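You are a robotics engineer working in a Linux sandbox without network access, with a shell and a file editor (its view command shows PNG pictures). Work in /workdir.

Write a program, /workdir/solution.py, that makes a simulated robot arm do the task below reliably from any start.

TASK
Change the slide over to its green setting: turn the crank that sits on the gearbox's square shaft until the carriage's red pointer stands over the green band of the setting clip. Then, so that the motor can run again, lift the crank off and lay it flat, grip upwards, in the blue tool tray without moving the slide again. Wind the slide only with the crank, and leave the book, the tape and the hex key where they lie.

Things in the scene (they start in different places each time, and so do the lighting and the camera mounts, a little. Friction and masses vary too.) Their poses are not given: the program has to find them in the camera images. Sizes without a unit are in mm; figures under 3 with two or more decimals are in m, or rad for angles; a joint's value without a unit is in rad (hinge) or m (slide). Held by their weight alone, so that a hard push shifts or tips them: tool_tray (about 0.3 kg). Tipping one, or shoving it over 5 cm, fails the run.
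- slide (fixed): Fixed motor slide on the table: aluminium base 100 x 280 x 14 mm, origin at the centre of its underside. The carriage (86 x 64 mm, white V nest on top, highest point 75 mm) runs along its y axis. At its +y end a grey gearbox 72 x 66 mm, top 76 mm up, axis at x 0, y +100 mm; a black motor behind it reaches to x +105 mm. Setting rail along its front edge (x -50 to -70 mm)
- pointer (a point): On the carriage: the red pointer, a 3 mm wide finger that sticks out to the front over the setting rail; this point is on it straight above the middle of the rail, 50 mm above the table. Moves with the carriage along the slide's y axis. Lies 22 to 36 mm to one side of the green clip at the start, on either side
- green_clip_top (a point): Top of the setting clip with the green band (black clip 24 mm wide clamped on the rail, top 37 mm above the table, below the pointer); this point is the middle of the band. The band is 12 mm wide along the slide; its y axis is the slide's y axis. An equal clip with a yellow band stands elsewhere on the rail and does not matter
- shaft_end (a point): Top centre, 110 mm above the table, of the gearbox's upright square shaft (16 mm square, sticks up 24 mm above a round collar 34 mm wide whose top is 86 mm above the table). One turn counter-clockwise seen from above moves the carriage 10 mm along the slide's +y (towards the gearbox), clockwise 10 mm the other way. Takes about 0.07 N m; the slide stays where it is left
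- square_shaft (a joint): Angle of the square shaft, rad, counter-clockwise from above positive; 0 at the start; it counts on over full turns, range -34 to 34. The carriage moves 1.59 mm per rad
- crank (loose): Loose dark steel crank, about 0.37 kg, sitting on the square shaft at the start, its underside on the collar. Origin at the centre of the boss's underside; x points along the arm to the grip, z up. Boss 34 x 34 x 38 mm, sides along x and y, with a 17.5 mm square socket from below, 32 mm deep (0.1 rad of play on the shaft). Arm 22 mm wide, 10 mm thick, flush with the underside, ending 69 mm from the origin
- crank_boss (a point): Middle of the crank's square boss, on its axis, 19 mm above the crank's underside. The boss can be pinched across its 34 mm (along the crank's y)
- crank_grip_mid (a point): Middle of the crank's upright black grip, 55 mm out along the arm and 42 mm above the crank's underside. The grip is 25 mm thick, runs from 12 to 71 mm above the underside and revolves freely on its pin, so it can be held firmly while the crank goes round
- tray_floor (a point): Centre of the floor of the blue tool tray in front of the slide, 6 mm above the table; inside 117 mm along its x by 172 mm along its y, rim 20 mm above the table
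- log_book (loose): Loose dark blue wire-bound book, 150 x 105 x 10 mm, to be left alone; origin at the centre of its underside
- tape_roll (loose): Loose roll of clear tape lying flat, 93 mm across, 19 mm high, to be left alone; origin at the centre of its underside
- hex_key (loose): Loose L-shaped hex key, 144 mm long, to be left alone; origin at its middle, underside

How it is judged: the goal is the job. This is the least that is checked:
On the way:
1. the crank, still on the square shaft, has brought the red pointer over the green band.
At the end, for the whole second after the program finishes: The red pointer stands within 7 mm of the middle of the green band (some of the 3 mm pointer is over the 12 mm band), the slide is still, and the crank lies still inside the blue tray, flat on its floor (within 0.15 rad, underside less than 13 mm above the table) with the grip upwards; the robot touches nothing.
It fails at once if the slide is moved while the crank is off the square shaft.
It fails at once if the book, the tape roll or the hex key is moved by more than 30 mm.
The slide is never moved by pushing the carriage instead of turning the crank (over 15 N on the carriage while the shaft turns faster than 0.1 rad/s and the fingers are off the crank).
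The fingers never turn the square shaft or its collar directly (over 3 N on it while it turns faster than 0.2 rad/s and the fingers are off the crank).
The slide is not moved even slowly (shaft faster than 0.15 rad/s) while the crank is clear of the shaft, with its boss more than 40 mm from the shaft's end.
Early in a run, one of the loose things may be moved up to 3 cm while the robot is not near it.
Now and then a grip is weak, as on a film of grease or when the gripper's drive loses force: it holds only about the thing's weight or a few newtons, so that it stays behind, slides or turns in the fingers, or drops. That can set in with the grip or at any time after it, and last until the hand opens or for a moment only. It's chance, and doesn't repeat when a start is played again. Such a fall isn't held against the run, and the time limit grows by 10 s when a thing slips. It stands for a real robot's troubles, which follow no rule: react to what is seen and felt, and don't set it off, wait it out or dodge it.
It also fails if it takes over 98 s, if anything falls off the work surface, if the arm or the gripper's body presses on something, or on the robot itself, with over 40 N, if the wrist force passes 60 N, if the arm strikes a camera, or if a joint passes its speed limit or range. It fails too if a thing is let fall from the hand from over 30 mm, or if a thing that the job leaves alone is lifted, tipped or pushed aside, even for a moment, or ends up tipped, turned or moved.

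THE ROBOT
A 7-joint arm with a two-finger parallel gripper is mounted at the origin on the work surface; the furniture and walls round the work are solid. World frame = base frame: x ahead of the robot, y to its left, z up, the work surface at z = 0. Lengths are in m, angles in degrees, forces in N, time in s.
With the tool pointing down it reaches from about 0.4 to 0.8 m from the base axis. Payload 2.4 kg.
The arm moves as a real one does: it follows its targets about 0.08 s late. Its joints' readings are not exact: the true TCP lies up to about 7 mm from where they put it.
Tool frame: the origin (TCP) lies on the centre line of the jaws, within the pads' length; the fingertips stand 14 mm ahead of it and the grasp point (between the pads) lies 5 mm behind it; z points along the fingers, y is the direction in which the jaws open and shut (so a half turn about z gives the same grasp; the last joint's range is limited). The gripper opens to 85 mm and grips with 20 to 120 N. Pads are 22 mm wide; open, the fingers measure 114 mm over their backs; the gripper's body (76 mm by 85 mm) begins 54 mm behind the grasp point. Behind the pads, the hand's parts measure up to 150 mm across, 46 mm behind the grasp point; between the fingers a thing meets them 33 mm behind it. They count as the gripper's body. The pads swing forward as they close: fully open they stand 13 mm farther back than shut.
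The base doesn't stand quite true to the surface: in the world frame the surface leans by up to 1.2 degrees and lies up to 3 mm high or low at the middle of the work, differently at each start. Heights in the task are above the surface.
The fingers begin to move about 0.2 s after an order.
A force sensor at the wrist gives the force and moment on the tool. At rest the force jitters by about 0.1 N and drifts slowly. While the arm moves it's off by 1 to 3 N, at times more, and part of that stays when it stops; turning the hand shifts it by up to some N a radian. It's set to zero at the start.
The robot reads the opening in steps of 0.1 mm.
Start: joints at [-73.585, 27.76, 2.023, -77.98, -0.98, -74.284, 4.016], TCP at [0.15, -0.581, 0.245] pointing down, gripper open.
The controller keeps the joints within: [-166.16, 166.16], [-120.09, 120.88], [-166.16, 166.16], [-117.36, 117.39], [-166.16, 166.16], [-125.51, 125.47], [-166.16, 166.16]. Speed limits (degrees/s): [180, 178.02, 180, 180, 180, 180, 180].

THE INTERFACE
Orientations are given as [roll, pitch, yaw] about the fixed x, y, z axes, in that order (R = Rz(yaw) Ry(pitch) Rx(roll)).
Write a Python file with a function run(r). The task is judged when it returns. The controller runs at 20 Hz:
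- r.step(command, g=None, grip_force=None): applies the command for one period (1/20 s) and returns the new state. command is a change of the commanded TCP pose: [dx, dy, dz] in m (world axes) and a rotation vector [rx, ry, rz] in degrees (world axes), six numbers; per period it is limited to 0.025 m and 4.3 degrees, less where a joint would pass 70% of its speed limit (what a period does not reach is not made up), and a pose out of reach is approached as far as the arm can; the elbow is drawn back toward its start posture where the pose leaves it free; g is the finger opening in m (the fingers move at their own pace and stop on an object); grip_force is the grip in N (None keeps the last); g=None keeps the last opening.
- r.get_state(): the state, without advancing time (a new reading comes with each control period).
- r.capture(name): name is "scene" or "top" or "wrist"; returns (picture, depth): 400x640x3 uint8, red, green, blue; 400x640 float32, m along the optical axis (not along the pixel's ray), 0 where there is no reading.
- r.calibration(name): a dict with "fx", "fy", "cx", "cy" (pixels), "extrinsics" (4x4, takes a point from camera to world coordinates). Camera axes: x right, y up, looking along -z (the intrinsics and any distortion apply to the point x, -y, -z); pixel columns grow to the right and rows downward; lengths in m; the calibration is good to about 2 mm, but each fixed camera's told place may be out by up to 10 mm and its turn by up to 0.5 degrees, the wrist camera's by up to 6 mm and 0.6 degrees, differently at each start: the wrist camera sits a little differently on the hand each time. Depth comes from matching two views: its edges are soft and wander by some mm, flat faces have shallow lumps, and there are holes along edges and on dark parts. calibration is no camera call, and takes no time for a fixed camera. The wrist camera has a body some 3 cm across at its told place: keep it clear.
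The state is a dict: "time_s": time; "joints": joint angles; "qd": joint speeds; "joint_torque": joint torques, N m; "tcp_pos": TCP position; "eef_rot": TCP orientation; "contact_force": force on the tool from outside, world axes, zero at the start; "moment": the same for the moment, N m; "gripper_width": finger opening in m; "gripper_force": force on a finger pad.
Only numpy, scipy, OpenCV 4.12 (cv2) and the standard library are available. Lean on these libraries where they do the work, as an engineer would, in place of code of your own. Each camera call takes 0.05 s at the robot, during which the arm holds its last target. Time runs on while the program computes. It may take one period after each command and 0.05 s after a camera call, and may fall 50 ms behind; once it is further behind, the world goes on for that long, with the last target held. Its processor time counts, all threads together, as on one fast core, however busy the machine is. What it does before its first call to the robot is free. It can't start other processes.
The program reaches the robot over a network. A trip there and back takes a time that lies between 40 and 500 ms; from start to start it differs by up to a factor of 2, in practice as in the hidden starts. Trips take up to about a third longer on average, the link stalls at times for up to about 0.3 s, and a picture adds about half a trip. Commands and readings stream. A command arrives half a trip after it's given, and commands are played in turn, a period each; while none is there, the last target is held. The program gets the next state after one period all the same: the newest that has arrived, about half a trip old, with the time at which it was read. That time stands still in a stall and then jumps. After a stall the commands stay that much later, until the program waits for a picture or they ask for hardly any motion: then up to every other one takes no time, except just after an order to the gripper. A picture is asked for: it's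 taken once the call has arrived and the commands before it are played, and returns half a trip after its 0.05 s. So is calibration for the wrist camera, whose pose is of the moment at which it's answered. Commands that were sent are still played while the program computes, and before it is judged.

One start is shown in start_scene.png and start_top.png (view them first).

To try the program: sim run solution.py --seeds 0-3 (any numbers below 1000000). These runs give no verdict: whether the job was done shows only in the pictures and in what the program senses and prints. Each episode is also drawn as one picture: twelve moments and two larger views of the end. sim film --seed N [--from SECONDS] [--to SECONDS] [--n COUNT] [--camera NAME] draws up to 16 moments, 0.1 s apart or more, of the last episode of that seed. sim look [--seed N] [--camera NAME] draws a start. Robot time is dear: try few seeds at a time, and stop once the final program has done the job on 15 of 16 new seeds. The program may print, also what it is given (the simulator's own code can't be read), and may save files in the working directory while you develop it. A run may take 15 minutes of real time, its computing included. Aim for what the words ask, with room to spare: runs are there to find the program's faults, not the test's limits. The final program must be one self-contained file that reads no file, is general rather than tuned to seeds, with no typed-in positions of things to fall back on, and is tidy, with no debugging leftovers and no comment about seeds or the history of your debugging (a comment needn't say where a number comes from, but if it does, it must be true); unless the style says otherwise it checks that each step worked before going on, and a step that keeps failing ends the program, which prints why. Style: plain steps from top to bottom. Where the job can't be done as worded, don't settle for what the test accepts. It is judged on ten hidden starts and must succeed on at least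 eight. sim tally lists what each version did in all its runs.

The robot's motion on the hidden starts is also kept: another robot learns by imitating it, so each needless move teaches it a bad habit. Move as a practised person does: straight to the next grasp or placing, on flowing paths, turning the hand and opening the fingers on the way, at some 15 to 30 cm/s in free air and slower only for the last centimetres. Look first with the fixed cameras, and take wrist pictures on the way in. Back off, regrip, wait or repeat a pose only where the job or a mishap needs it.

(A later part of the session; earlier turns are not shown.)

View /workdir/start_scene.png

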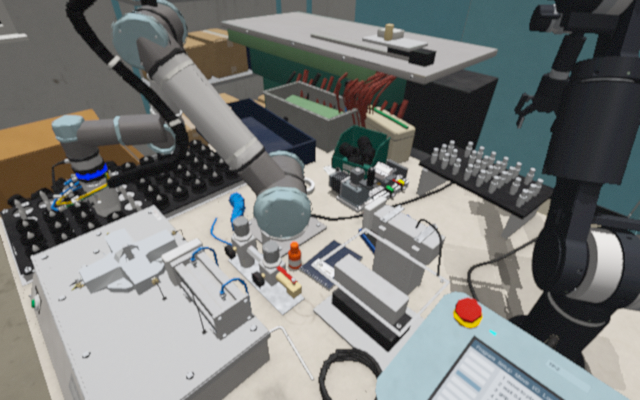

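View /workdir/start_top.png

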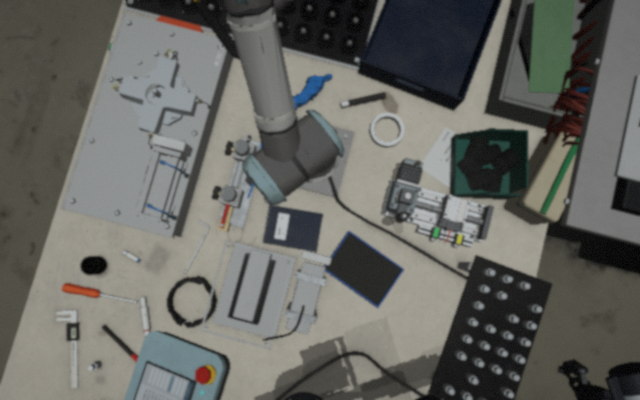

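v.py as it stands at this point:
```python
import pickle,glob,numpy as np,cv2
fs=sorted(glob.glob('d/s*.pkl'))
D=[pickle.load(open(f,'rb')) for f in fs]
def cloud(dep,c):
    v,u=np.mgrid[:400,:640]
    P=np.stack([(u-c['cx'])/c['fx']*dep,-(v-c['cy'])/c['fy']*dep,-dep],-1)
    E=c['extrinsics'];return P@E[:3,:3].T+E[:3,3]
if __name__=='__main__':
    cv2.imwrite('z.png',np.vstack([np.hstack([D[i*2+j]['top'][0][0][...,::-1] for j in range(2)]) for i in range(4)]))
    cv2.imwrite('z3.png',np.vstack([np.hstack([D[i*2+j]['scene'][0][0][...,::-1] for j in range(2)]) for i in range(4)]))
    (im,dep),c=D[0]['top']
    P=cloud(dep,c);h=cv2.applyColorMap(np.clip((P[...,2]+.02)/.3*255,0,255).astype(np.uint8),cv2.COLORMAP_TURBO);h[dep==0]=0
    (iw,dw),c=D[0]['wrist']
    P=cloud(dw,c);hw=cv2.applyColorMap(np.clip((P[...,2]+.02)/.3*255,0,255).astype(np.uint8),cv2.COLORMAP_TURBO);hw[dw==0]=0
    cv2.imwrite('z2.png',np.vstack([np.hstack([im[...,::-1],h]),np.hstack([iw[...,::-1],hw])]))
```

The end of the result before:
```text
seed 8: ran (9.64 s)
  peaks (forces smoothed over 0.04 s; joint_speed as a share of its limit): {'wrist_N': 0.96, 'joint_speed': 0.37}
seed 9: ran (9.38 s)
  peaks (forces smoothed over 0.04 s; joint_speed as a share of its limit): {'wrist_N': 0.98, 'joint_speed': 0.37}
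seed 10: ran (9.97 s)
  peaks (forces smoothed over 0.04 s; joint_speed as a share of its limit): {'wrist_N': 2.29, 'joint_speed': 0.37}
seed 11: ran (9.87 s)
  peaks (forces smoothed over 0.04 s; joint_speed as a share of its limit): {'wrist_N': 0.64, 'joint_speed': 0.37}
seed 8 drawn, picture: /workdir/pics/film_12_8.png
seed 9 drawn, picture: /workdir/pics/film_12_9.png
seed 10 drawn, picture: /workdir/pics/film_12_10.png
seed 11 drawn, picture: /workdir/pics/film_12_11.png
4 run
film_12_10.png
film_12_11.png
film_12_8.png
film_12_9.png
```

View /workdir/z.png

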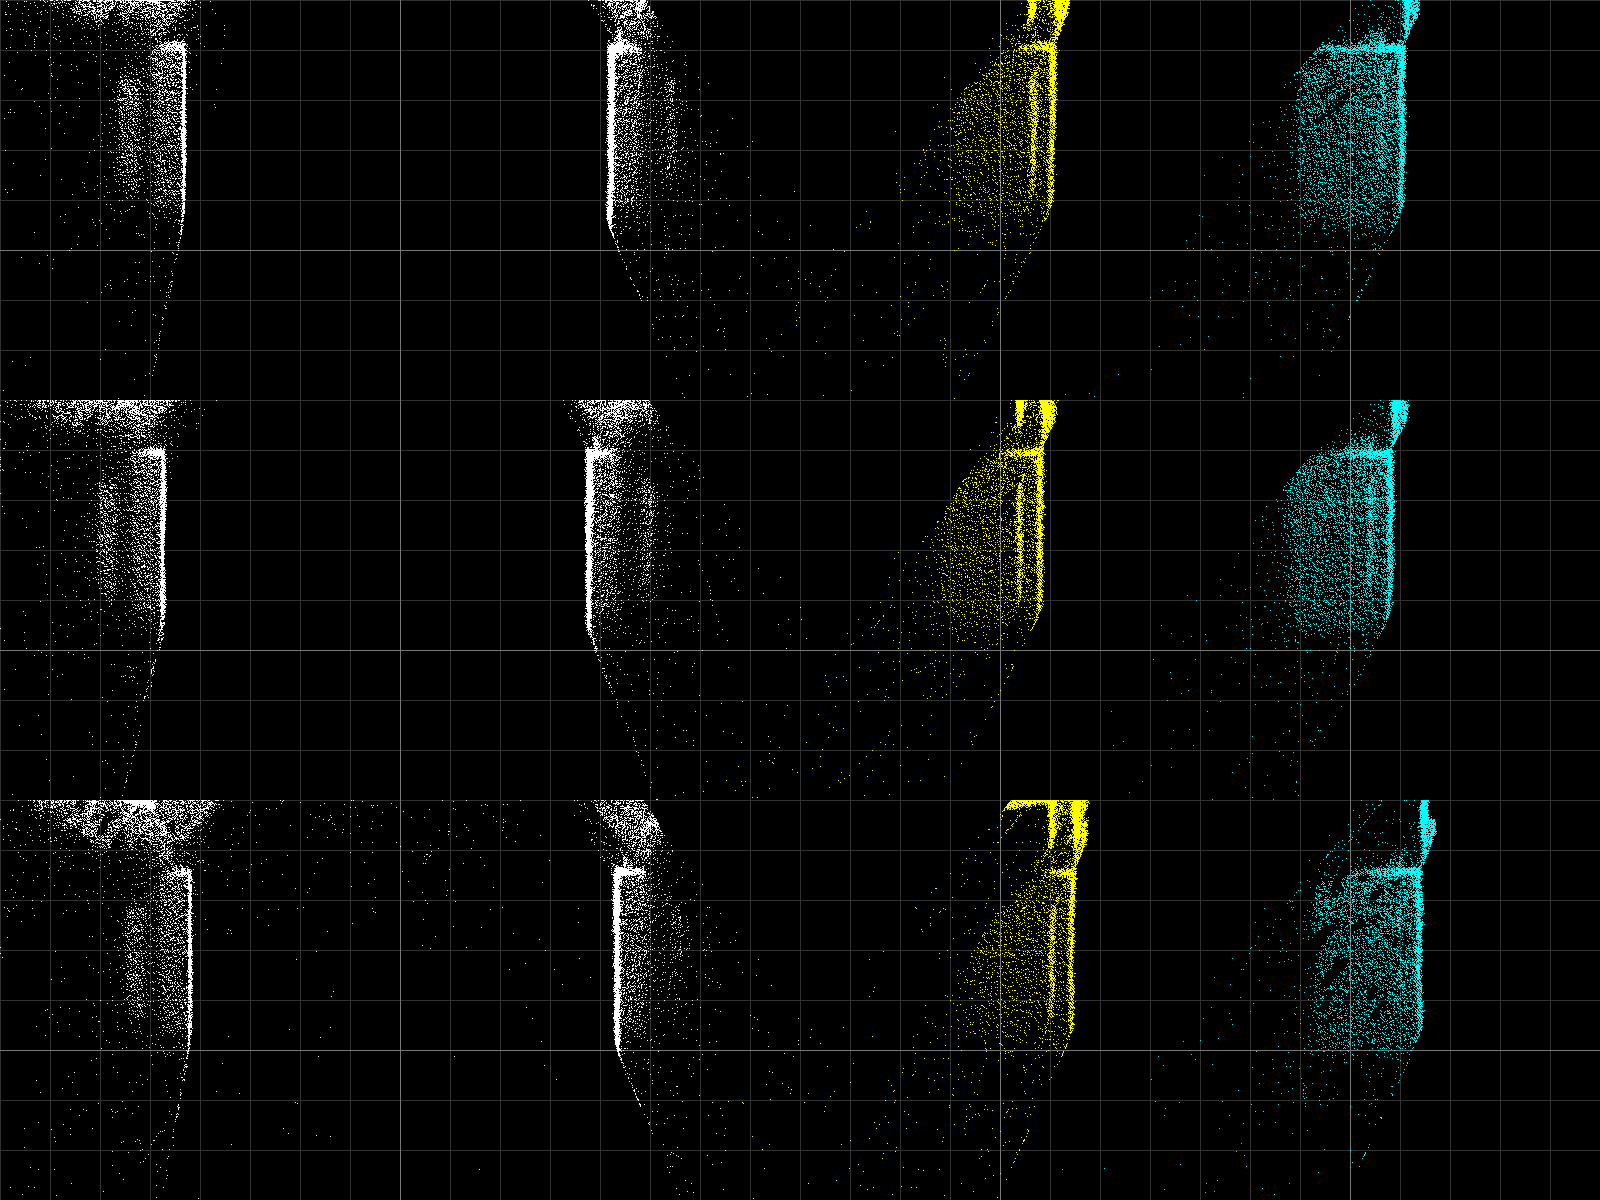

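```bash
cd /workdir; cat > v5.py <<'E'
from v import *
W=[pickle.load(open(f,'rb')) for f in sorted(glob.glob('d/w*.pkl'))]
def hm(dep,c,top=.2):
    P=cloud(dep,c);h=cv2.applyColorMap(np.clip((P[...,2]+.02)/top*255,0,255).astype(np.uint8),cv2.COLORMAP_TURBO);h[dep==0]=0;return h
if __name__=='__main__':
  cv2.imwrite('z.png',np.vstack([np.hstack([w['a'][0][0][...,::-1],hm(w['a'][0][1],w['a'][1]),w['b'][0][0][...,::-1]]) for w in W]))
  cv2.imwrite('z2.png',np.vstack([np.hstack([w['c'][0][0][...,::-1],w['d'][0][0][...,::-1],w['top2'][0][0][...,::-1]]) for w in W]))
  np.set_printoptions(precision=4,suppress=True,linewidth=200)
  for c,s in W[0]['log'][::2]:print('%.3f'%s['time_s'],c,(s['tcp_pos']-c[:3])*1000,s['eef_rot'].round(2),s['contact_force'].round(1),s['gripper_width'])
E
python3 v5.py
```

View /workdir/z.png

View /workdir/z2.png

View /workdir/pics/film_12_8.png

```text
0.200 [  0.1505  -0.5801   0.2443 -75.4509] [-0.5339 -0.4137  0.0164] [180.     0.11 -75.51] [ 0.  -0.  -0.1] 0.085384
0.300 [  0.1547  -0.5769   0.2442 -74.9971] [-4.6599 -3.6006  0.1252] [180.     0.11 -75.51] [-0.  -0.  -0.1] 0.085384
0.383 [  0.1625  -0.5708   0.244  -74.1309] [-11.9799  -9.2254   0.3377] [180.     0.13 -75.45] [-0.2 -0.4  0.2] 0.085384
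0.500 [  0.1738  -0.5622   0.2437 -72.8958] [-18.3941 -13.8357   0.4933] [-180.      0.11  -74.94] [-0.3 -0.5  0.7] 0.085384
0.592 [  0.1879  -0.5512   0.2433 -71.3352] [-24.0983 -18.304    0.9065] [180.     0.08 -74.  ] [-1.1 -0.4  0.1] 0.085384
0.700 [  0.2047  -0.5383   0.2429 -69.4926] [-26.8718 -20.8465   1.4369] [-179.99    0.04  -72.47] [ 0.5 -0.2 -0.6] 0.085384
0.792 [  0.2236  -0.5236   0.2424 -67.4112] [-31.6388 -24.7238   1.8158] [-179.99    0.02  -70.91] [-0.7  0.1 -1. ] 0.085384
0.900 [  0.2443  -0.5076   0.2418 -65.1346] [-33.2078 -26.0152   1.9878] [-179.99    0.01  -68.81] [-0.4  0.2 -0.2] 0.085384
0.908 [  0.2664  -0.4906   0.2412 -62.706 ] [-53.716  -41.8646   2.538 ] [-179.99    0.01  -68.63] [-0.  -0.  -0.4] 0.085384
1.100 [  0.2894  -0.4728   0.2406 -60.1689] [-43.3591 -33.7992   2.5445] [-179.91    0.03  -64.92] [ 2.2  1.5 -0.4] 0.085384
1.200 [  0.3131  -0.4545   0.24   -57.5668] [-61.2215 -48.2263   3.1476] [179.92  -0.08 -64.32] [-2.  -1.4 -0. ] 0.085384
1.275 [  0.3369  -0.436    0.2393 -54.9429] [-71.2763 -55.45     2.734 ] [179.91  -0.01 -62.82] [-0.2 -0.9 -0.4] 0.085384
1.400 [  0.3606  -0.4178   0.2387 -52.3408] [-64.5717 -50.1597   2.5506] [179.98   0.02 -59.47] [-0.6 -0.4 -0.2] 0.085384
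1.500 [  0.3836  -0.3999   0.2381 -49.8037] [-63.5236 -49.4884   2.7783] [179.98  -0.01 -56.81] [ 0.3 -0.5 -0.1] 0.085384
1.600 [  0.4057  -0.3829   0.2375 -47.3752] [-61.6973 -48.0888   2.7725] [179.98  -0.01 -54.18] [-0.3 -0.5 -0.1] 0.085384
1.700 [  0.4264  -0.3669   0.237  -45.0985] [-58.8932 -45.7714   3.0269] [179.98  -0.04 -51.58] [ 0.3 -0.5  1. ] 0.085384
1.800 [  0.4453  -0.3523   0.2365 -43.0171] [-55.418  -42.2369   2.7902] [179.97  -0.05 -49.05] [ 0.1 -0.   0.5] 0.085384
1.900 [  0.4621  -0.3393   0.236  -41.1745] [-50.2433 -38.5302   2.6824] [179.98  -0.11 -46.65] [ 0.3  1.  -0.7] 0.085384
2.000 [  0.4762  -0.3284   0.2356 -39.6139] [-44.1564 -33.8741   2.5224] [179.99  -0.11 -44.42] [-0.1  0.2 -0.7] 0.085384
2.100 [  0.4875  -0.3197   0.2353 -38.3788] [-37.0375 -28.3566   2.2765] [179.99  -0.1  -42.4 ] [ 0.4  0.1 -0.3] 0.085384
2.200 [  0.4953  -0.3136   0.2351 -37.5127] [-28.8515 -22.0226   2.0275] [179.99  -0.08 -40.63] [ 0.6 -0.9 -0.1] 0.085384
2.292 [  0.4995  -0.3104   0.235  -37.0588] [-20.4039 -15.8011   1.7457] [-180.     -0.06  -39.27] [ 0.5 -0.5 -0.1] 0.085384
2.400 [  0.5    -0.31    0.235 -37.   ] [-9.558  -7.641   1.2266] [-179.99   -0.03  -38.04] [ 0.5  0.1 -0.2] 0.085384
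2.492 [  0.5    -0.31    0.235 -37.   ] [-3.0127 -2.5483  0.9052] [-179.98   -0.    -37.32] [ 0.8 -0.4  0.4] 0.085384
2.583 [  0.5    -0.31    0.235 -37.   ] [0.6506 0.3865 0.7994] [-179.98   -0.01  -36.91] [ 0.5 -0.   0.1] 0.085384
3.092 [  0.5004  -0.3096   0.2343 -37.    ] [-0.533  -1.0867  1.7028] [179.97  -0.   -37.03] [-0.  -0.4 -0. ] 0.085384
3.192 [  0.5031  -0.3069   0.2295 -37.    ] [-3.2203 -3.7322  6.4581] [179.98   0.   -37.03] [-0.3 -0.5  0.1] 0.085384
3.292 [  0.5075  -0.3025   0.2218 -37.    ] [-6.567  -6.8802 12.7698] [179.99   0.03 -37.  ] [-0.9 -0.3  0.1] 0.085384
3.400 [  0.5125  -0.2975   0.2132 -37.    ] [-7.2478 -9.2546 16.3287] [-179.99   -0.15  -37.05] [ 0.2 -0.7  0.4] 0.085384
3.500 [  0.5169  -0.2931   0.2055 -37.    ] [-7.2302 -8.4676 15.1692] [-179.99   -0.06  -37.01] [-0.3 -0.5 -0.1] 0.085384
3.600 [  0.5196  -0.2904   0.2007 -37.    ] [-5.2902 -5.5932 10.5264] [-179.99    0.05  -36.95] [ 0.1 -0.3 -0.3] 0.085384
3.700 [  0.52  -0.29   0.2  -37.  ] [-1.798 -1.753  3.914] [180.     0.09 -36.91] [-0.1 -0.1  0.3] 0.085384
3.800 [  0.52  -0.29   0.2  -37.  ] [0.1087 0.3461 0.3851] [-180.      0.11  -36.9 ] [ 0.4 -0.4  0.1] 0.085384
3.900 [  0.52  -0.29   0.2  -37.  ] [-0.2858  0.2645  0.0949] [179.97   0.12 -36.99] [ 0.  -0.4  0. ] 0.085384
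4.483 [  0.5198  -0.2898   0.2    -37.1715] [ 0.0371 -0.7674  0.9535] [179.98   0.01 -37.03] [ 0.  -0.4  0. ] 0.085384
4.583 [  0.5181  -0.2884   0.2    -38.4909] [ 1.7775 -2.1583  0.9479] [179.99   0.01 -37.03] [-0.2 -0.7  0. ] 0.085384
4.683 [  0.5148  -0.2857   0.2    -40.9961] [ 5.3351 -4.1236  0.916 ] [-179.96   -0.01  -37.39] [-0.2 -0.5 -0.2] 0.085384
4.783 [  0.5103  -0.2819   0.2    -44.5475] [ 8.6518 -6.911   0.5878] [-179.95   -0.03  -38.94] [-0.1 -0.5 -0.5] 0.079872
4.800 [  0.5045  -0.2771   0.2    -49.0057] [ 13.8528 -11.3342   0.4968] [-179.95   -0.02  -39.31] [ 0.2 -0.7  0.1] 0.077688
4.800 [  0.4978  -0.2715   0.2    -54.2312] [ 20.5953 -16.9529   0.4968] [-179.95   -0.02  -39.31] [ 0.2 -0.7  0.1] 0.077688
5.092 [  0.4902  -0.2652   0.2    -60.0843] [ 20.2736 -17.2646   0.8902] [179.97  -0.01 -44.51] [ 0.1 -0.5 -0.4] 0.035151999999999996
5.192 [  0.482   -0.2584   0.2    -66.4258] [ 28.156  -22.7304   0.685 ] [-179.93   -0.04  -45.95] [ 0.3 -0.3 -0.5] 0.034008
5.292 [  0.4734  -0.2512   0.2    -73.116 ] [ 30.8519 -25.2035   0.2347] [-179.94    0.03  -50.28] [ 0.2 -1.  -0.2] 0.034008
5.367 [  0.4645  -0.2437   0.2    -80.0154] [ 34.1552 -28.5134   0.3803] [-179.98    0.03  -54.24] [ 0.5 -0.2 -0.7] 0.034008
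5.492 [  0.4555  -0.2363   0.2    -86.9846] [ 33.7124 -28.0036   0.6788] [-179.97    0.01  -61.58] [ 0.4  0.1 -0.6] 0.034008
5.542 [  0.4466  -0.2288   0.2    -93.884 ] [ 38.56   -31.9746   0.7176] [-179.97    0.01  -64.74] [ 0.2 -0.2 -0.5] 0.034008
5.683 [   0.438    -0.2216    0.2    -100.5742] [ 35.0102 -28.9765   0.7762] [-179.97    0.01  -74.15] [ 0.4 -0.4 -0. ] 0.034008
5.783 [   0.4298   -0.2148    0.2    -106.9157] [ 34.2682 -28.3467   0.8216] [-179.98    0.01  -81.05] [ 0.3  0.1 -0.9] 0.034008
5.875 [   0.4222   -0.2085    0.2    -112.7688] [ 33.5771 -27.7639   0.8666] [-179.98    0.01  -87.42] [ 0.   0.7 -0.3] 0.034008
5.975 [   0.4155   -0.2029    0.2    -117.9943] [ 31.4266 -25.96     0.9119] [-179.98    0.01  -94.29] [-0.3  0.8 -0.3] 0.034008
6.092 [   0.4097   -0.1981    0.2    -122.4525] [ 27.1668 -22.403    0.9608] [-179.97    0.01 -102.02] [-0.1  0.2  0.2] 0.034008
6.175 [   0.4052   -0.1943    0.2    -126.0039] [ 24.9901 -20.5827   0.9939] [-179.97    0.01 -107.24] [-0.2 -0.7 -0.4] 0.034008
6.275 [   0.4019   -0.1916    0.2    -128.5091] [ 20.7079 -16.9988   1.0327] [-179.97    0.01 -113.03] [ 0.4 -0.5 -0.1] 0.034008
6.392 [   0.4002   -0.1902    0.2    -129.8285] [ 14.6914 -11.9734   1.0783] [-179.97    0.02 -118.98] [ 0.2 -0.1 -0.1] 0.034008
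6.483 [   0.4    -0.19    0.2  -130.  ] [ 9.8173 -7.907   1.1102] [-179.97    0.02 -122.9 ] [ 0.1  0.1 -0. ] 0.034008
6.592 [   0.4    -0.19    0.2  -130.  ] [ 5.1009 -3.9627  1.1457] [-179.97    0.02 -126.52] [-0.1  0.6 -0.1] 0.034008
6.683 [   0.4    -0.19    0.2  -130.  ] [ 2.3736 -1.6793  1.171 ] [-179.97    0.03 -128.6 ] [ 0.5 -0.1 -0.4] 0.034008
7.292 [   0.4      -0.19      0.1992 -130.    ] [ 0.1511 -0.2666  1.7376] [ 180.      0.03 -130.02] [ 0.3  0.  -0.1] 0.034008
7.375 [   0.4      -0.19      0.1935 -130.    ] [ 0.1099 -0.3248  7.4029] [ 180.      0.02 -130.02] [0.3 0.2 0.1] 0.034008
7.483 [   0.4      -0.19      0.1838 -130.    ] [ 0.5003 -0.5877 15.9568] [-179.86    0.07 -130.03] [0.3 0.4 0.4] 0.034008
7.592 [   0.4      -0.19      0.1715 -130.    ] [ 0.5357 -1.0775 21.4809] [-179.77    0.01 -129.97] [0.2 0.5 0.9] 0.034008
7.683 [   0.4      -0.19      0.1585 -130.    ] [ 0.0772 -0.7158 24.7266] [-179.9    -0.01 -129.98] [ 0.7 -0.1  0.4] 0.034008
7.792 [   0.4      -0.19      0.1462 -130.    ] [-0.0103 -0.5976 23.2014] [-179.96   -0.02 -129.99] [0.1 0.2 0.3] 0.034008
7.892 [   0.4      -0.19      0.1365 -130.    ] [-0.3032 -0.5036 19.6712] [ 179.97   -0.05 -129.99] [-0.1  0.3 -0.5] 0.034008
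7.975 [   0.4      -0.19      0.1308 -130.    ] [-0.4849 -0.4253 15.1852] [ 179.93   -0.06 -129.99] [-0.  -0.6 -0.2] 0.034008
8.092 [   0.4    -0.19    0.13 -130.  ] [-0.5342 -0.323   5.1279] [ 179.9    -0.06 -130.  ] [ 0.2  0.7 -0.2] 0.034008
8.183 [   0.4    -0.19    0.13 -130.  ] [-0.5273 -0.2902  0.8812] [ 179.89   -0.06 -130.01] [ 0.1  0.5 -0.1] 0.034008
8.275 [   0.4    -0.19    0.13 -130.  ] [-0.2859 -0.3601  0.4046] [ 179.93   -0.04 -130.  ] [0.3 0.3 0. ] 0.034008
```

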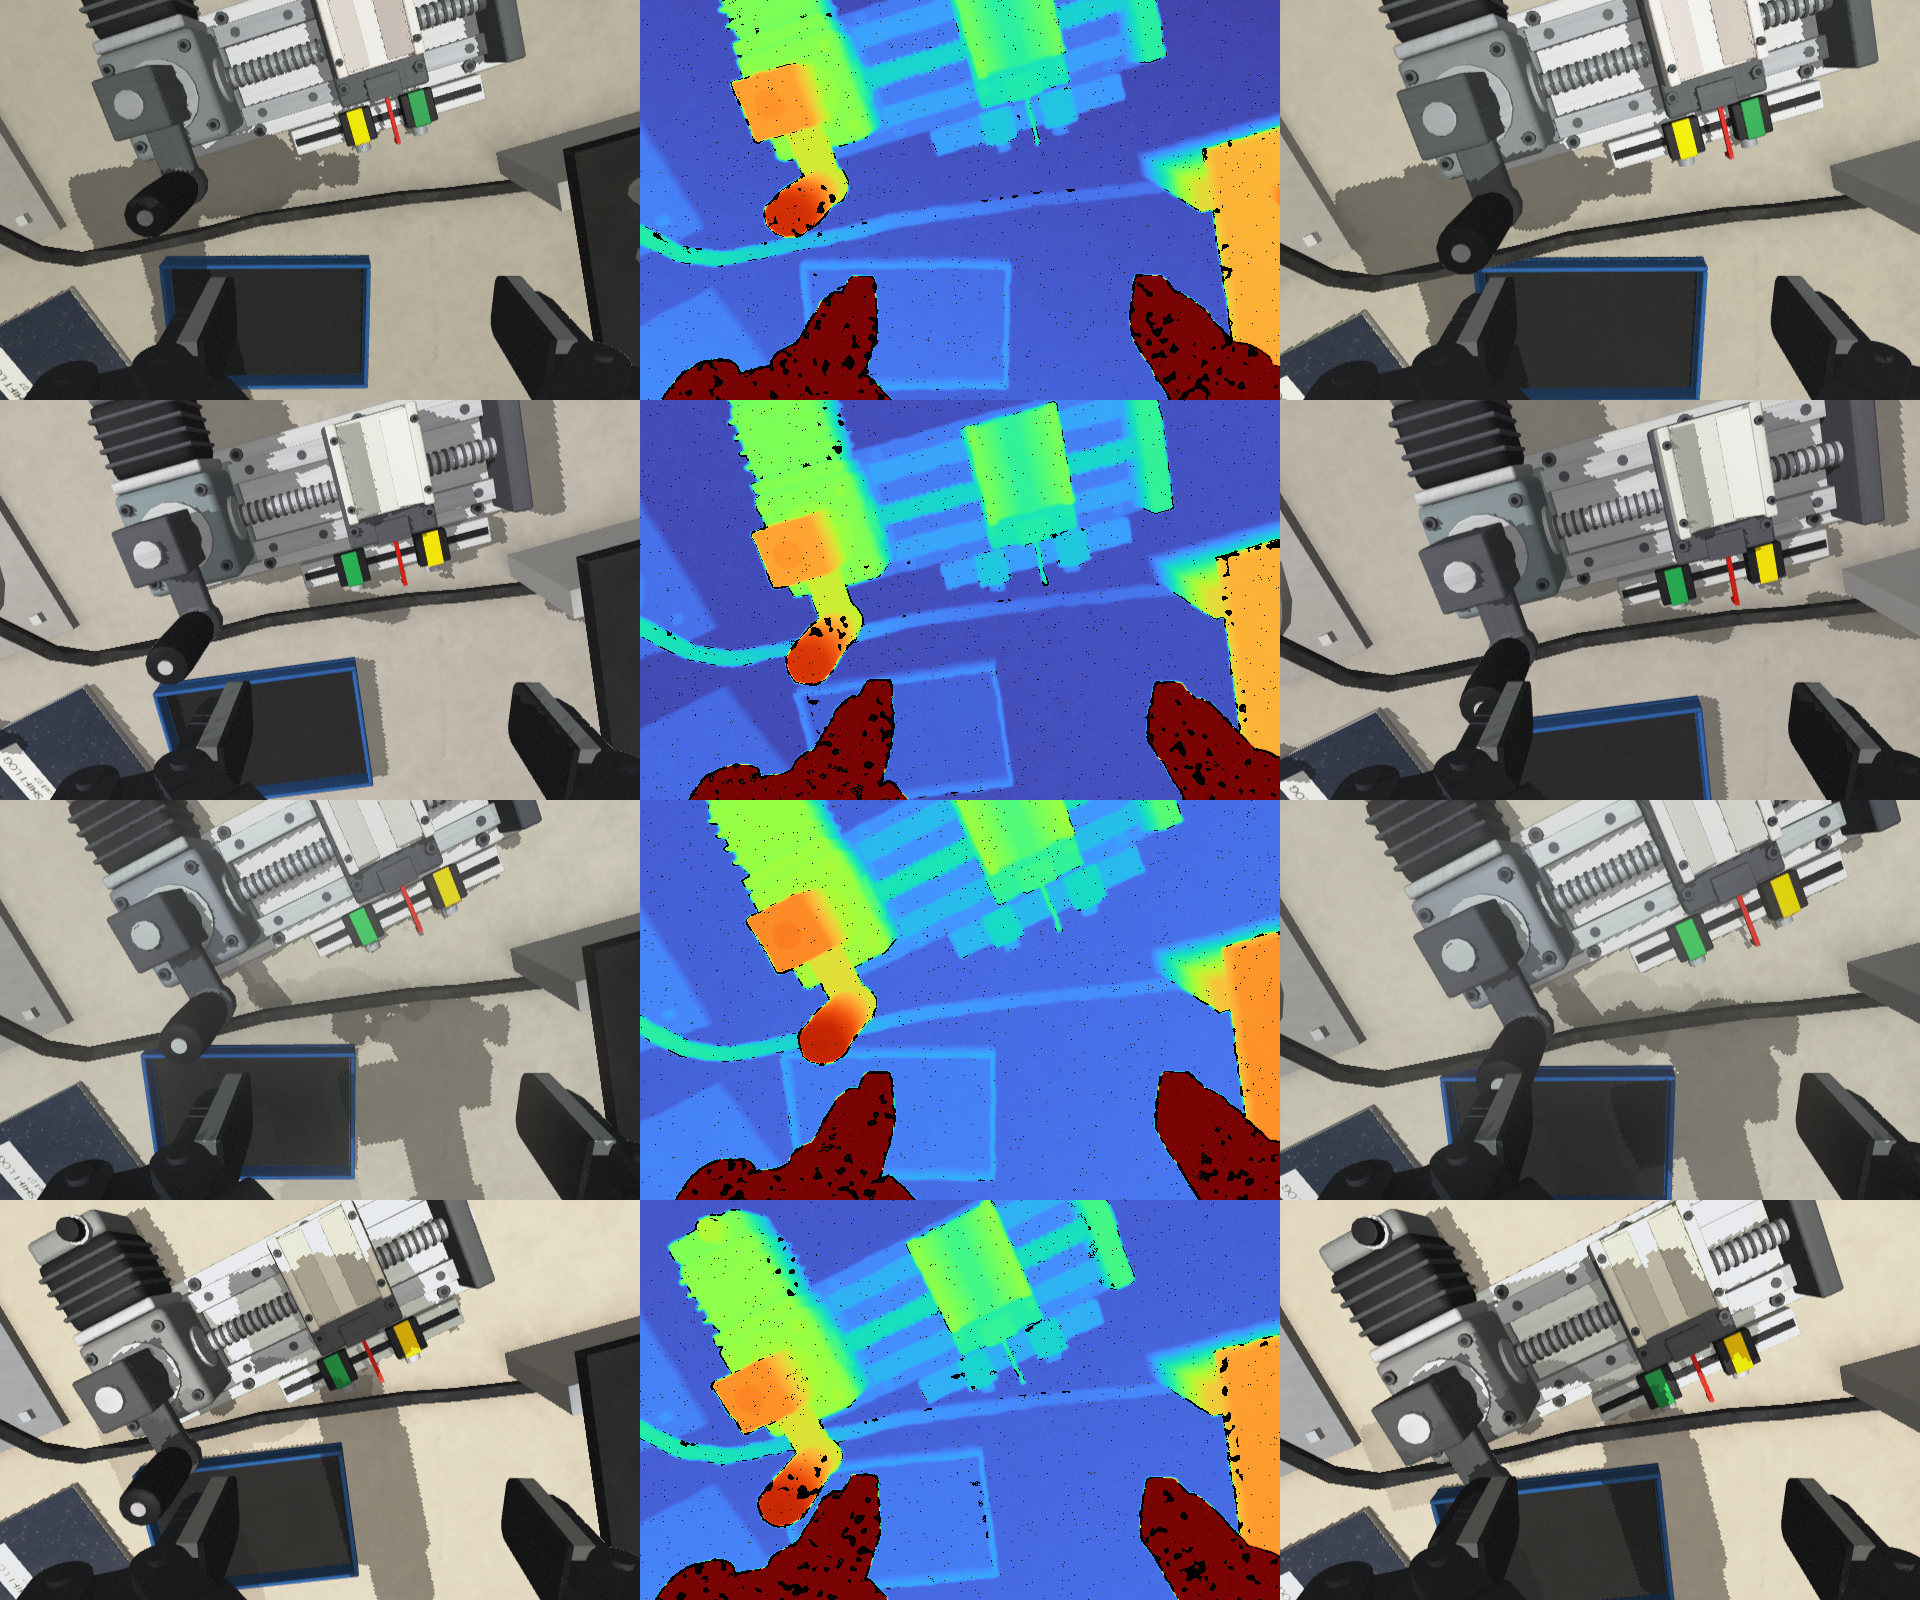

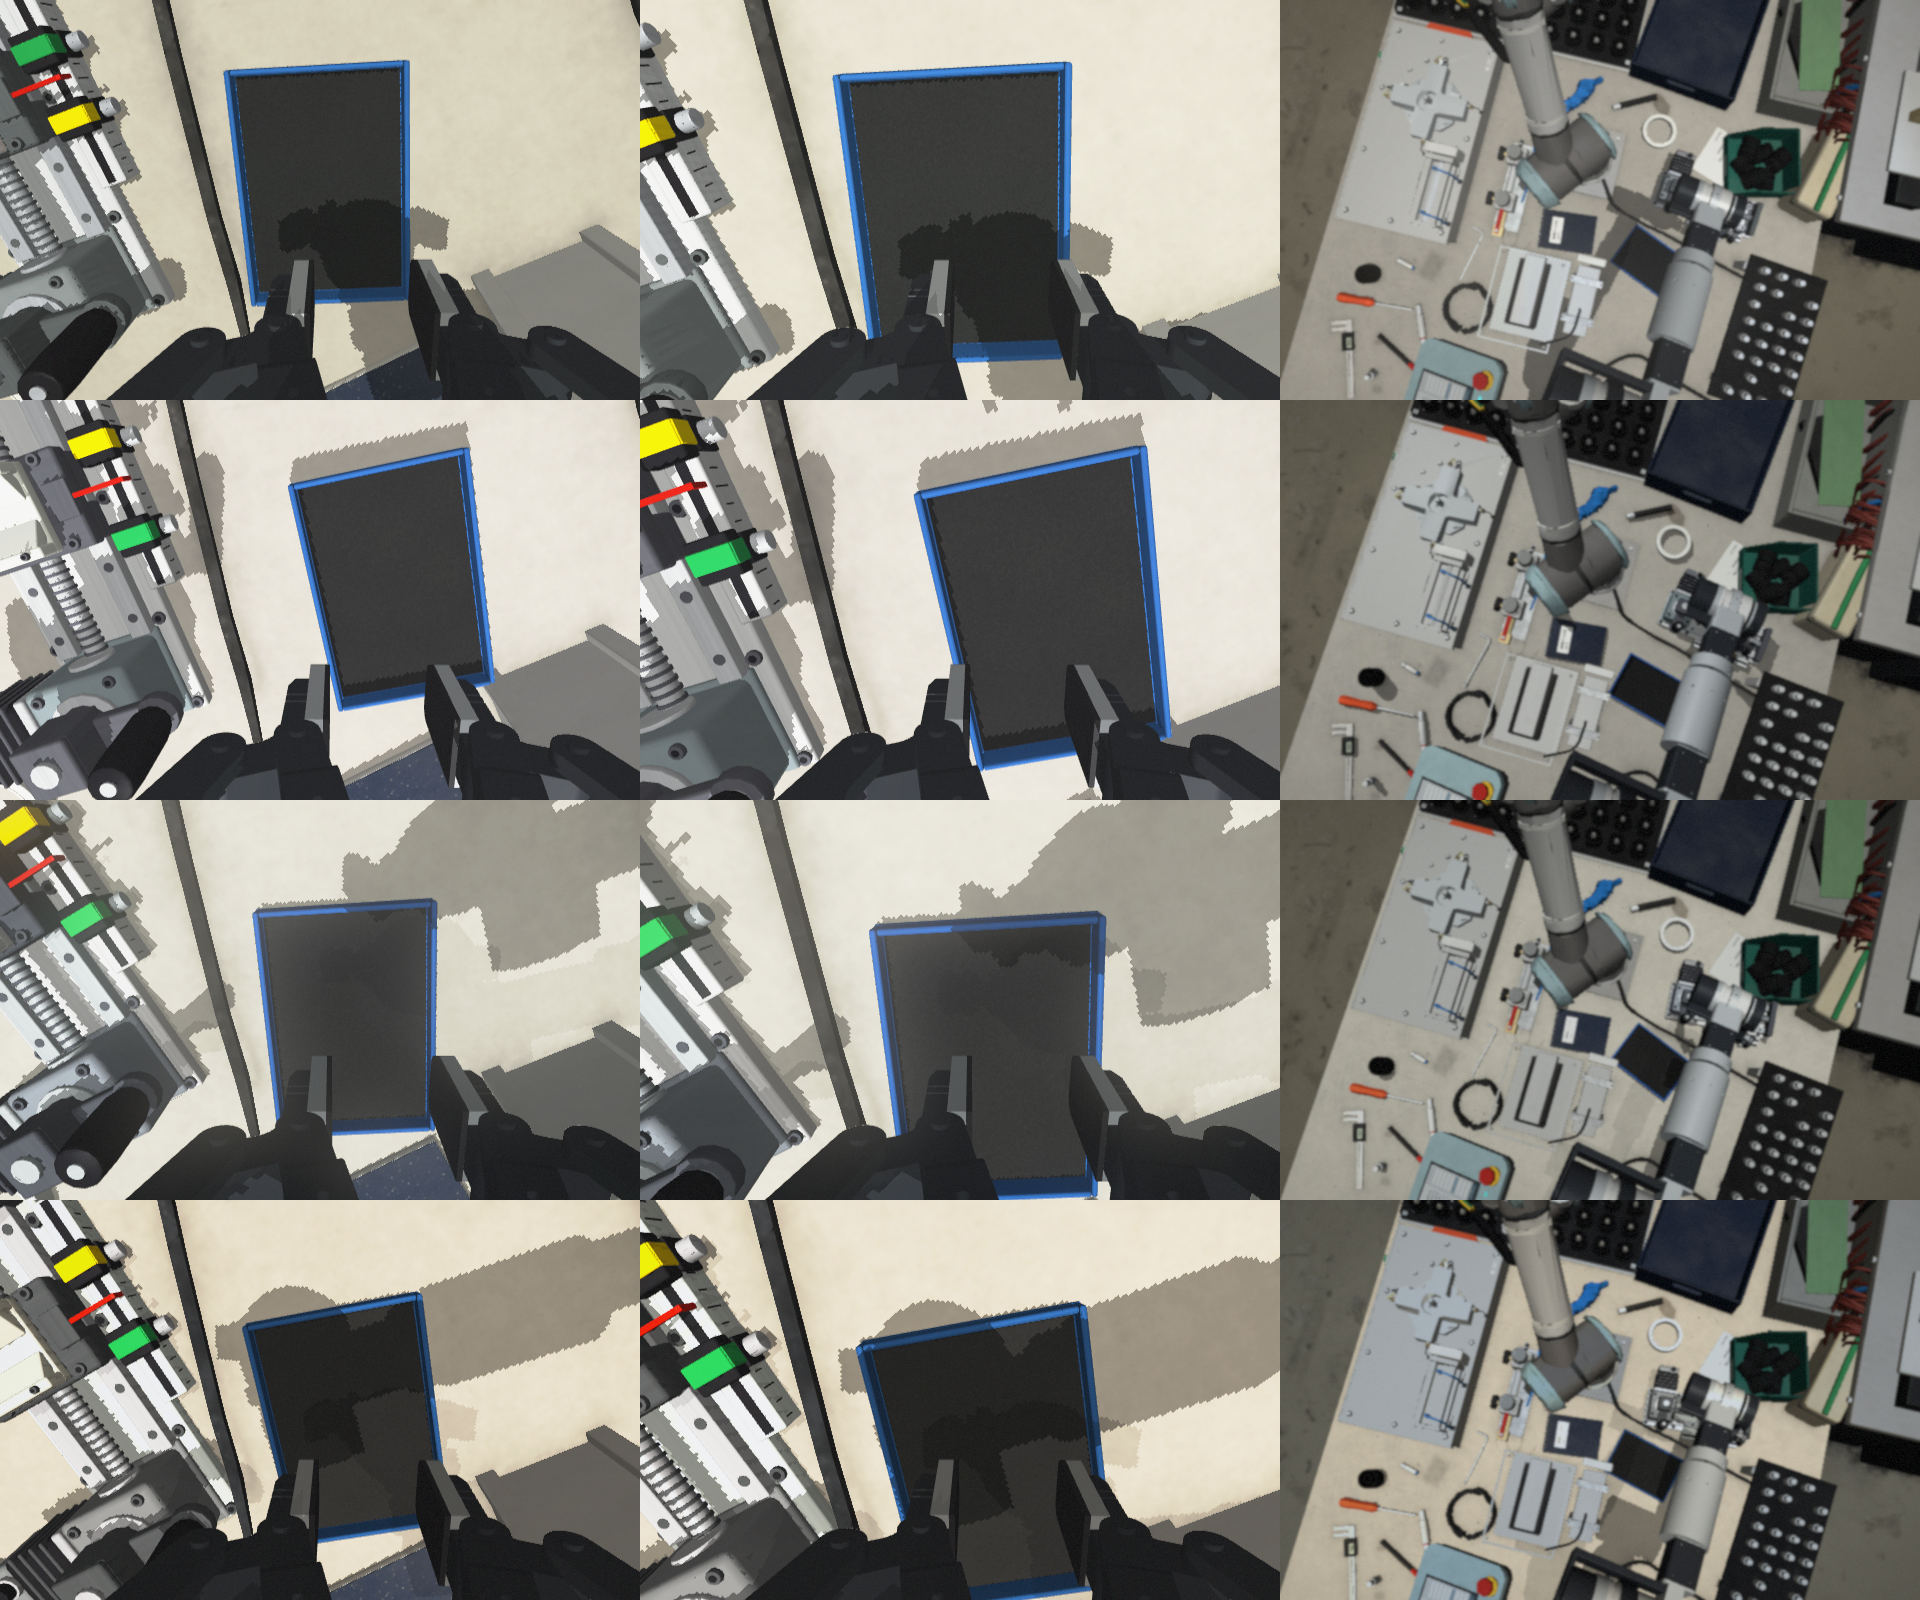

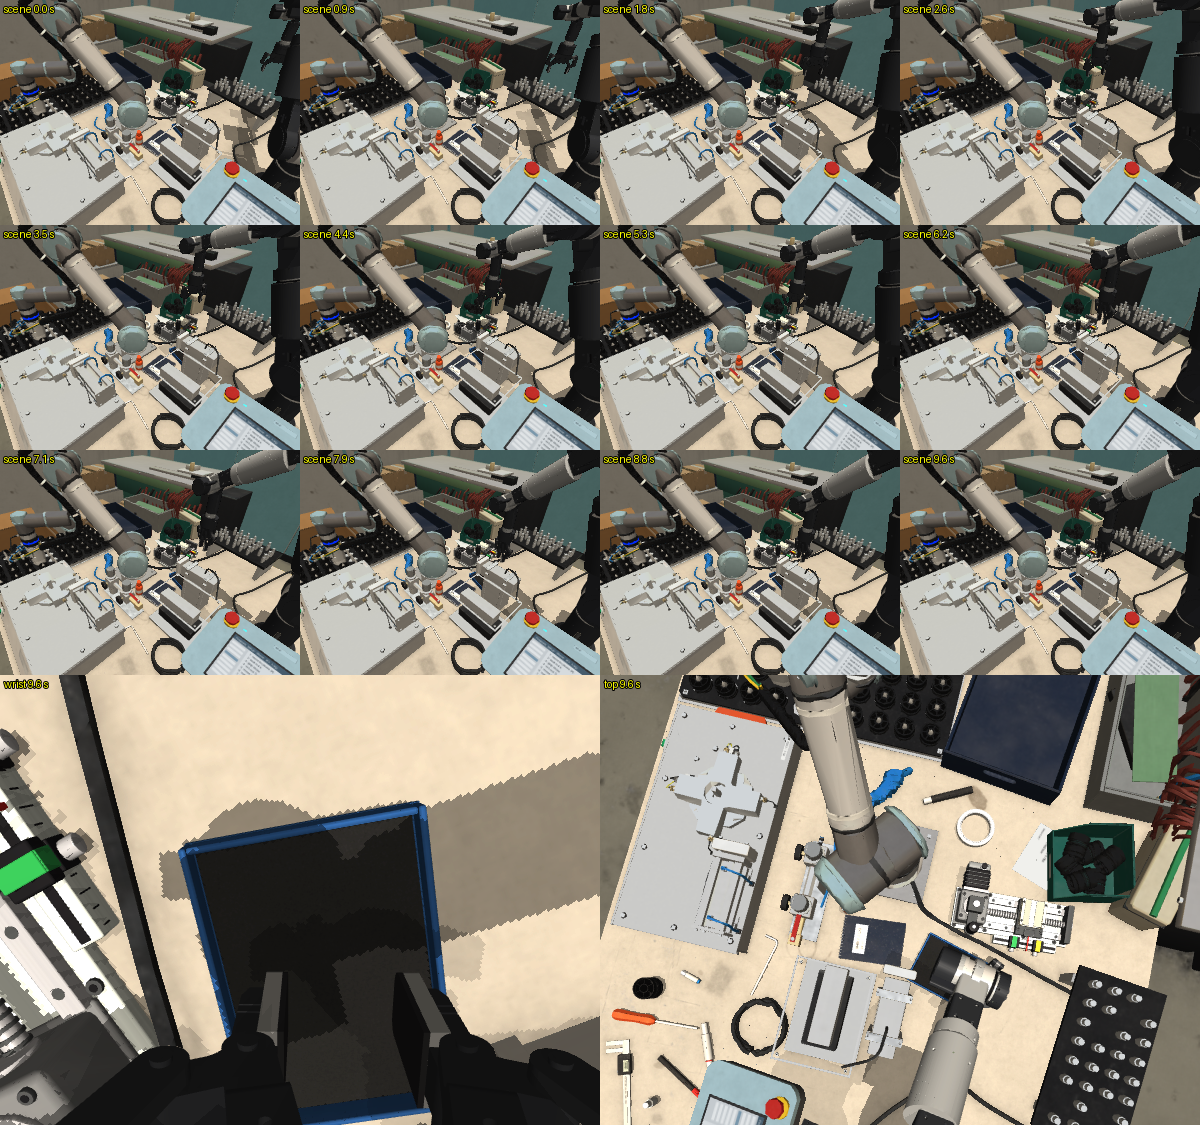

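```bash
cd /workdir; cat > v6.py <<'E'
from v5 import *
from scipy.spatial.transform import Rotation as Ro
np.set_printoptions(precision=2,suppress=True,linewidth=200)
def mode(a,w=.001):
    h,e=np.histogram(a,np.arange(a.min(),a.max()+w,w));m=e[h.argmax()]+w/2
    for _ in range(3):m=a[abs(a-m)<w].mean()
    return m
A=[]
for (im,dep),c,s in [(*d['wrist'],d['state']) for d in D]+[w[k] for w in W for k in 'ab']:
    T=np.eye(4);T[:3,:3]=Ro.from_euler('xyz',s['eef_rot'],degrees=True).as_matrix();T[:3,3]=s['tcp_pos']
    X=np.linalg.inv(T)@c['extrinsics']
    P=cloud(dep,dict(c,extrinsics=X))[dep>0];o=[]
    for sg in(-1,1):
        Q=P[(P[:,2]<-.008)&(P[:,2]>-.028)&(abs(P[:,1]*sg-.045)<.012)&(abs(P[:,0])<.02)]
        y=mode(Q[:,1]);x=mode(Q[:,0])
        Q=P[(P[:,2]<-.028)&(P[:,2]>-.047)&(abs(P[:,1]-y-sg*.004)<.0025)&(abs(P[:,0]-x+.005)<.0035)]
        o+=[x,y,mode(Q[:,2])]
    print(np.array(o)*1000,(o[4]-o[1])*1000, X[:3,3]*1000);A.append(o)
print(np.mean(A[:8]+A[8::2],0)*1000)
rows=[]
for w in W:
    (im,dep),c,s=w['a'];P=cloud(dep,c);Q=P[dep>0];Q=Q[Q[:,2]<.03]
    m=abs(Q[:,2]-mode(Q[:,2]))<.006
    for _ in range(5):
        k=np.linalg.lstsq(np.c_[Q[m,:2],np.ones(m.sum())],Q[m,2],rcond=None)[0];e=Q[:,2]-Q[:,:2]@k[:2]-k[2];m=abs(e)<.002
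    n=np.r_[-k[:2],1];n/=np.linalg.norm(n);R=Ro.align_vectors([[0,0,1]],[n])[0]
    P=R.apply((P-[0,0,k[2]]).reshape(-1,3)).reshape(400,640,3);col=im[dep>0];Q=P[dep>0]
    print(np.degrees(k[:2]),(k@[.5,-.3,1])*1000,e[m].std())
    m=(Q[:,2]>.08)&(Q[:,2]<.17)&(Q[:,1]>-.31)&(Q[:,0]<.62);C=Q[m];cc=col[m]
    b=np.median(C[(abs(C[:,2]-.125)<.003)&(cc[:,0]>90)],0);g=np.median(C[(C[:,2]>.15)&(cc[:,0]>60)],0);print(b*1000,g*1000,np.linalg.norm((g-b)[:2])*1000)
    u=(g-b)[:2];u/=np.linalg.norm(u);L=np.c_[(C-b)[:,:2]@u,(C-b)[:,:2]@[-u[1],u[0]],C[:,2]-.086]*1000
    I=np.zeros((400,1600,3),np.uint8)
    def pl(a,b,ox,oy,col):
        i=(oy-b*4).astype(int);j=(ox+a*4).astype(int);m=(i>=0)&(i<400)&(j>=0)&(j<1600);I[i[m],j[m]]=col
    I[:,::40]=50;I[::40]=50
    pl(L[:,0],L[:,2],120,360,(255,255,255));pl(L[:,0],L[:,1],600,200,(0,255,255));pl(np.hypot(L[:,0]-55,L[:,1]),L[:,2],960,360,(255,255,0))
    f=col.astype(float);gr=Q[f[:,1]>1.4*np.maximum(f[:,0],f[:,2])+10];rd=Q[f[:,0]>2*np.maximum(f[:,1],f[:,2])+10];g0=np.median(gr,0);print(g0*1000,np.median(rd,0)*1000)
    pl((gr-g0)[:,:2]@u*1000,gr[:,2]*1000,1400,360,(0,255,0));pl((rd-g0)[:,:2]@u*1000,rd[:,2]*1000,1400,360,(0,0,255))
    rows.append(I)
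cv2.imwrite('z.png',np.vstack(rows))
E
python3 v6.py
```

View /workdir/z.png

```text
[ 10.27 -43.3  -40.67  10.31  42.23 -40.42] 85.52598345540663 [  73.67  -16.02 -129.89]
[  5.89 -42.87 -37.29   5.31  42.57 -38.25] 85.43588229914442 [  73.67  -16.   -129.9 ]
[  6.94 -41.46 -40.26   7.14  43.84 -39.99] 85.30728229959769 [  73.67  -16.03 -129.89]
[  7.91 -47.52 -39.38   7.94  37.8  -39.36] 85.3163715100034 [  73.67  -16.01 -129.89]
[ 14.22 -42.05 -35.3   13.73  43.45 -35.67] 85.50330779418915 [  73.67  -16.   -129.9 ]
[  9.81 -41.87 -42.14   9.73  44.1  -42.1 ] 85.96764220145042 [  73.67  -16.02 -129.89]
[ 10.98 -43.6  -33.69  11.25  42.06 -33.35] 85.65968558448179 [  73.67  -16.02 -129.89]
[  9.97 -45.2  -39.64  10.27  39.91 -40.39] 85.11160642421675 [  73.67  -16.01 -129.9 ]
[  6.39 -47.33 -35.33   6.54  38.3  -35.12] 85.63564024322613 [  73.67  -16.02 -129.89]
[  6.37 -47.32 -35.42   6.47  38.23 -35.11] 85.55745185269109 [  73.67  -16.02 -129.89]
[  5.43 -42.07 -35.98   5.09  43.44 -36.98] 85.51669707913146 [  73.67  -16.   -129.91]
[  5.35 -42.06 -35.94   5.16  43.44 -37.15] 85.49716232088603 [  73.67  -16.   -129.91]
[  9.98 -41.19 -39.88   9.94  44.19 -40.22] 85.37699318084852 [  73.68  -16.01 -129.9 ]
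[ 10.05 -41.22 -39.74   9.97  44.2  -40.22] 85.418323932611 [  73.67  -16.01 -129.91]
[  8.72 -45.77 -39.17   8.06  39.79 -39.85] 85.56277370943782 [  73.66  -16.02 -129.9 ]
[  8.78 -45.82 -39.17   8.05  39.8  -39.76] 85.61600492870424 [  73.67  -16.   -129.9 ]
[  8.88 -43.69 -38.23   8.78  41.81 -38.48]
[-0.77  1.11] -1.7936896581425605 0.0007511090333996667
[ 611.3  -240.01  127.11] [ 559.96 -219.61  157.46] 55.24262653672901
[ 498.85 -372.1    36.93] [ 506.35 -351.07   49.36]
[-0.09 -0.26] -2.5350959523223078 0.0007529916209998641
[ 588.04 -232.26  124.03] [ 535.52 -211.55  157.28] 56.45875180755438
[ 492.34 -306.3    37.08] [ 477.7  -338.56   48.93]
[-0.7  -0.27] 5.25214273635305 0.0007433878023128958
[ 594.13 -242.25  123.94] [ 542.95 -231.41  156.15] 52.309239295051334
[ 514.14 -332.42   36.99] [ 505.91 -366.47   49.88]
[-0.81  0.16] 2.5772749331649263 0.0007504939846905915
[ 579.43 -199.3   124.17] [ 525.88 -186.74  157.25] 55.003923132869524
[ 498.37 -296.51   37.16] [ 492.09 -323.08   48.8 ]
```

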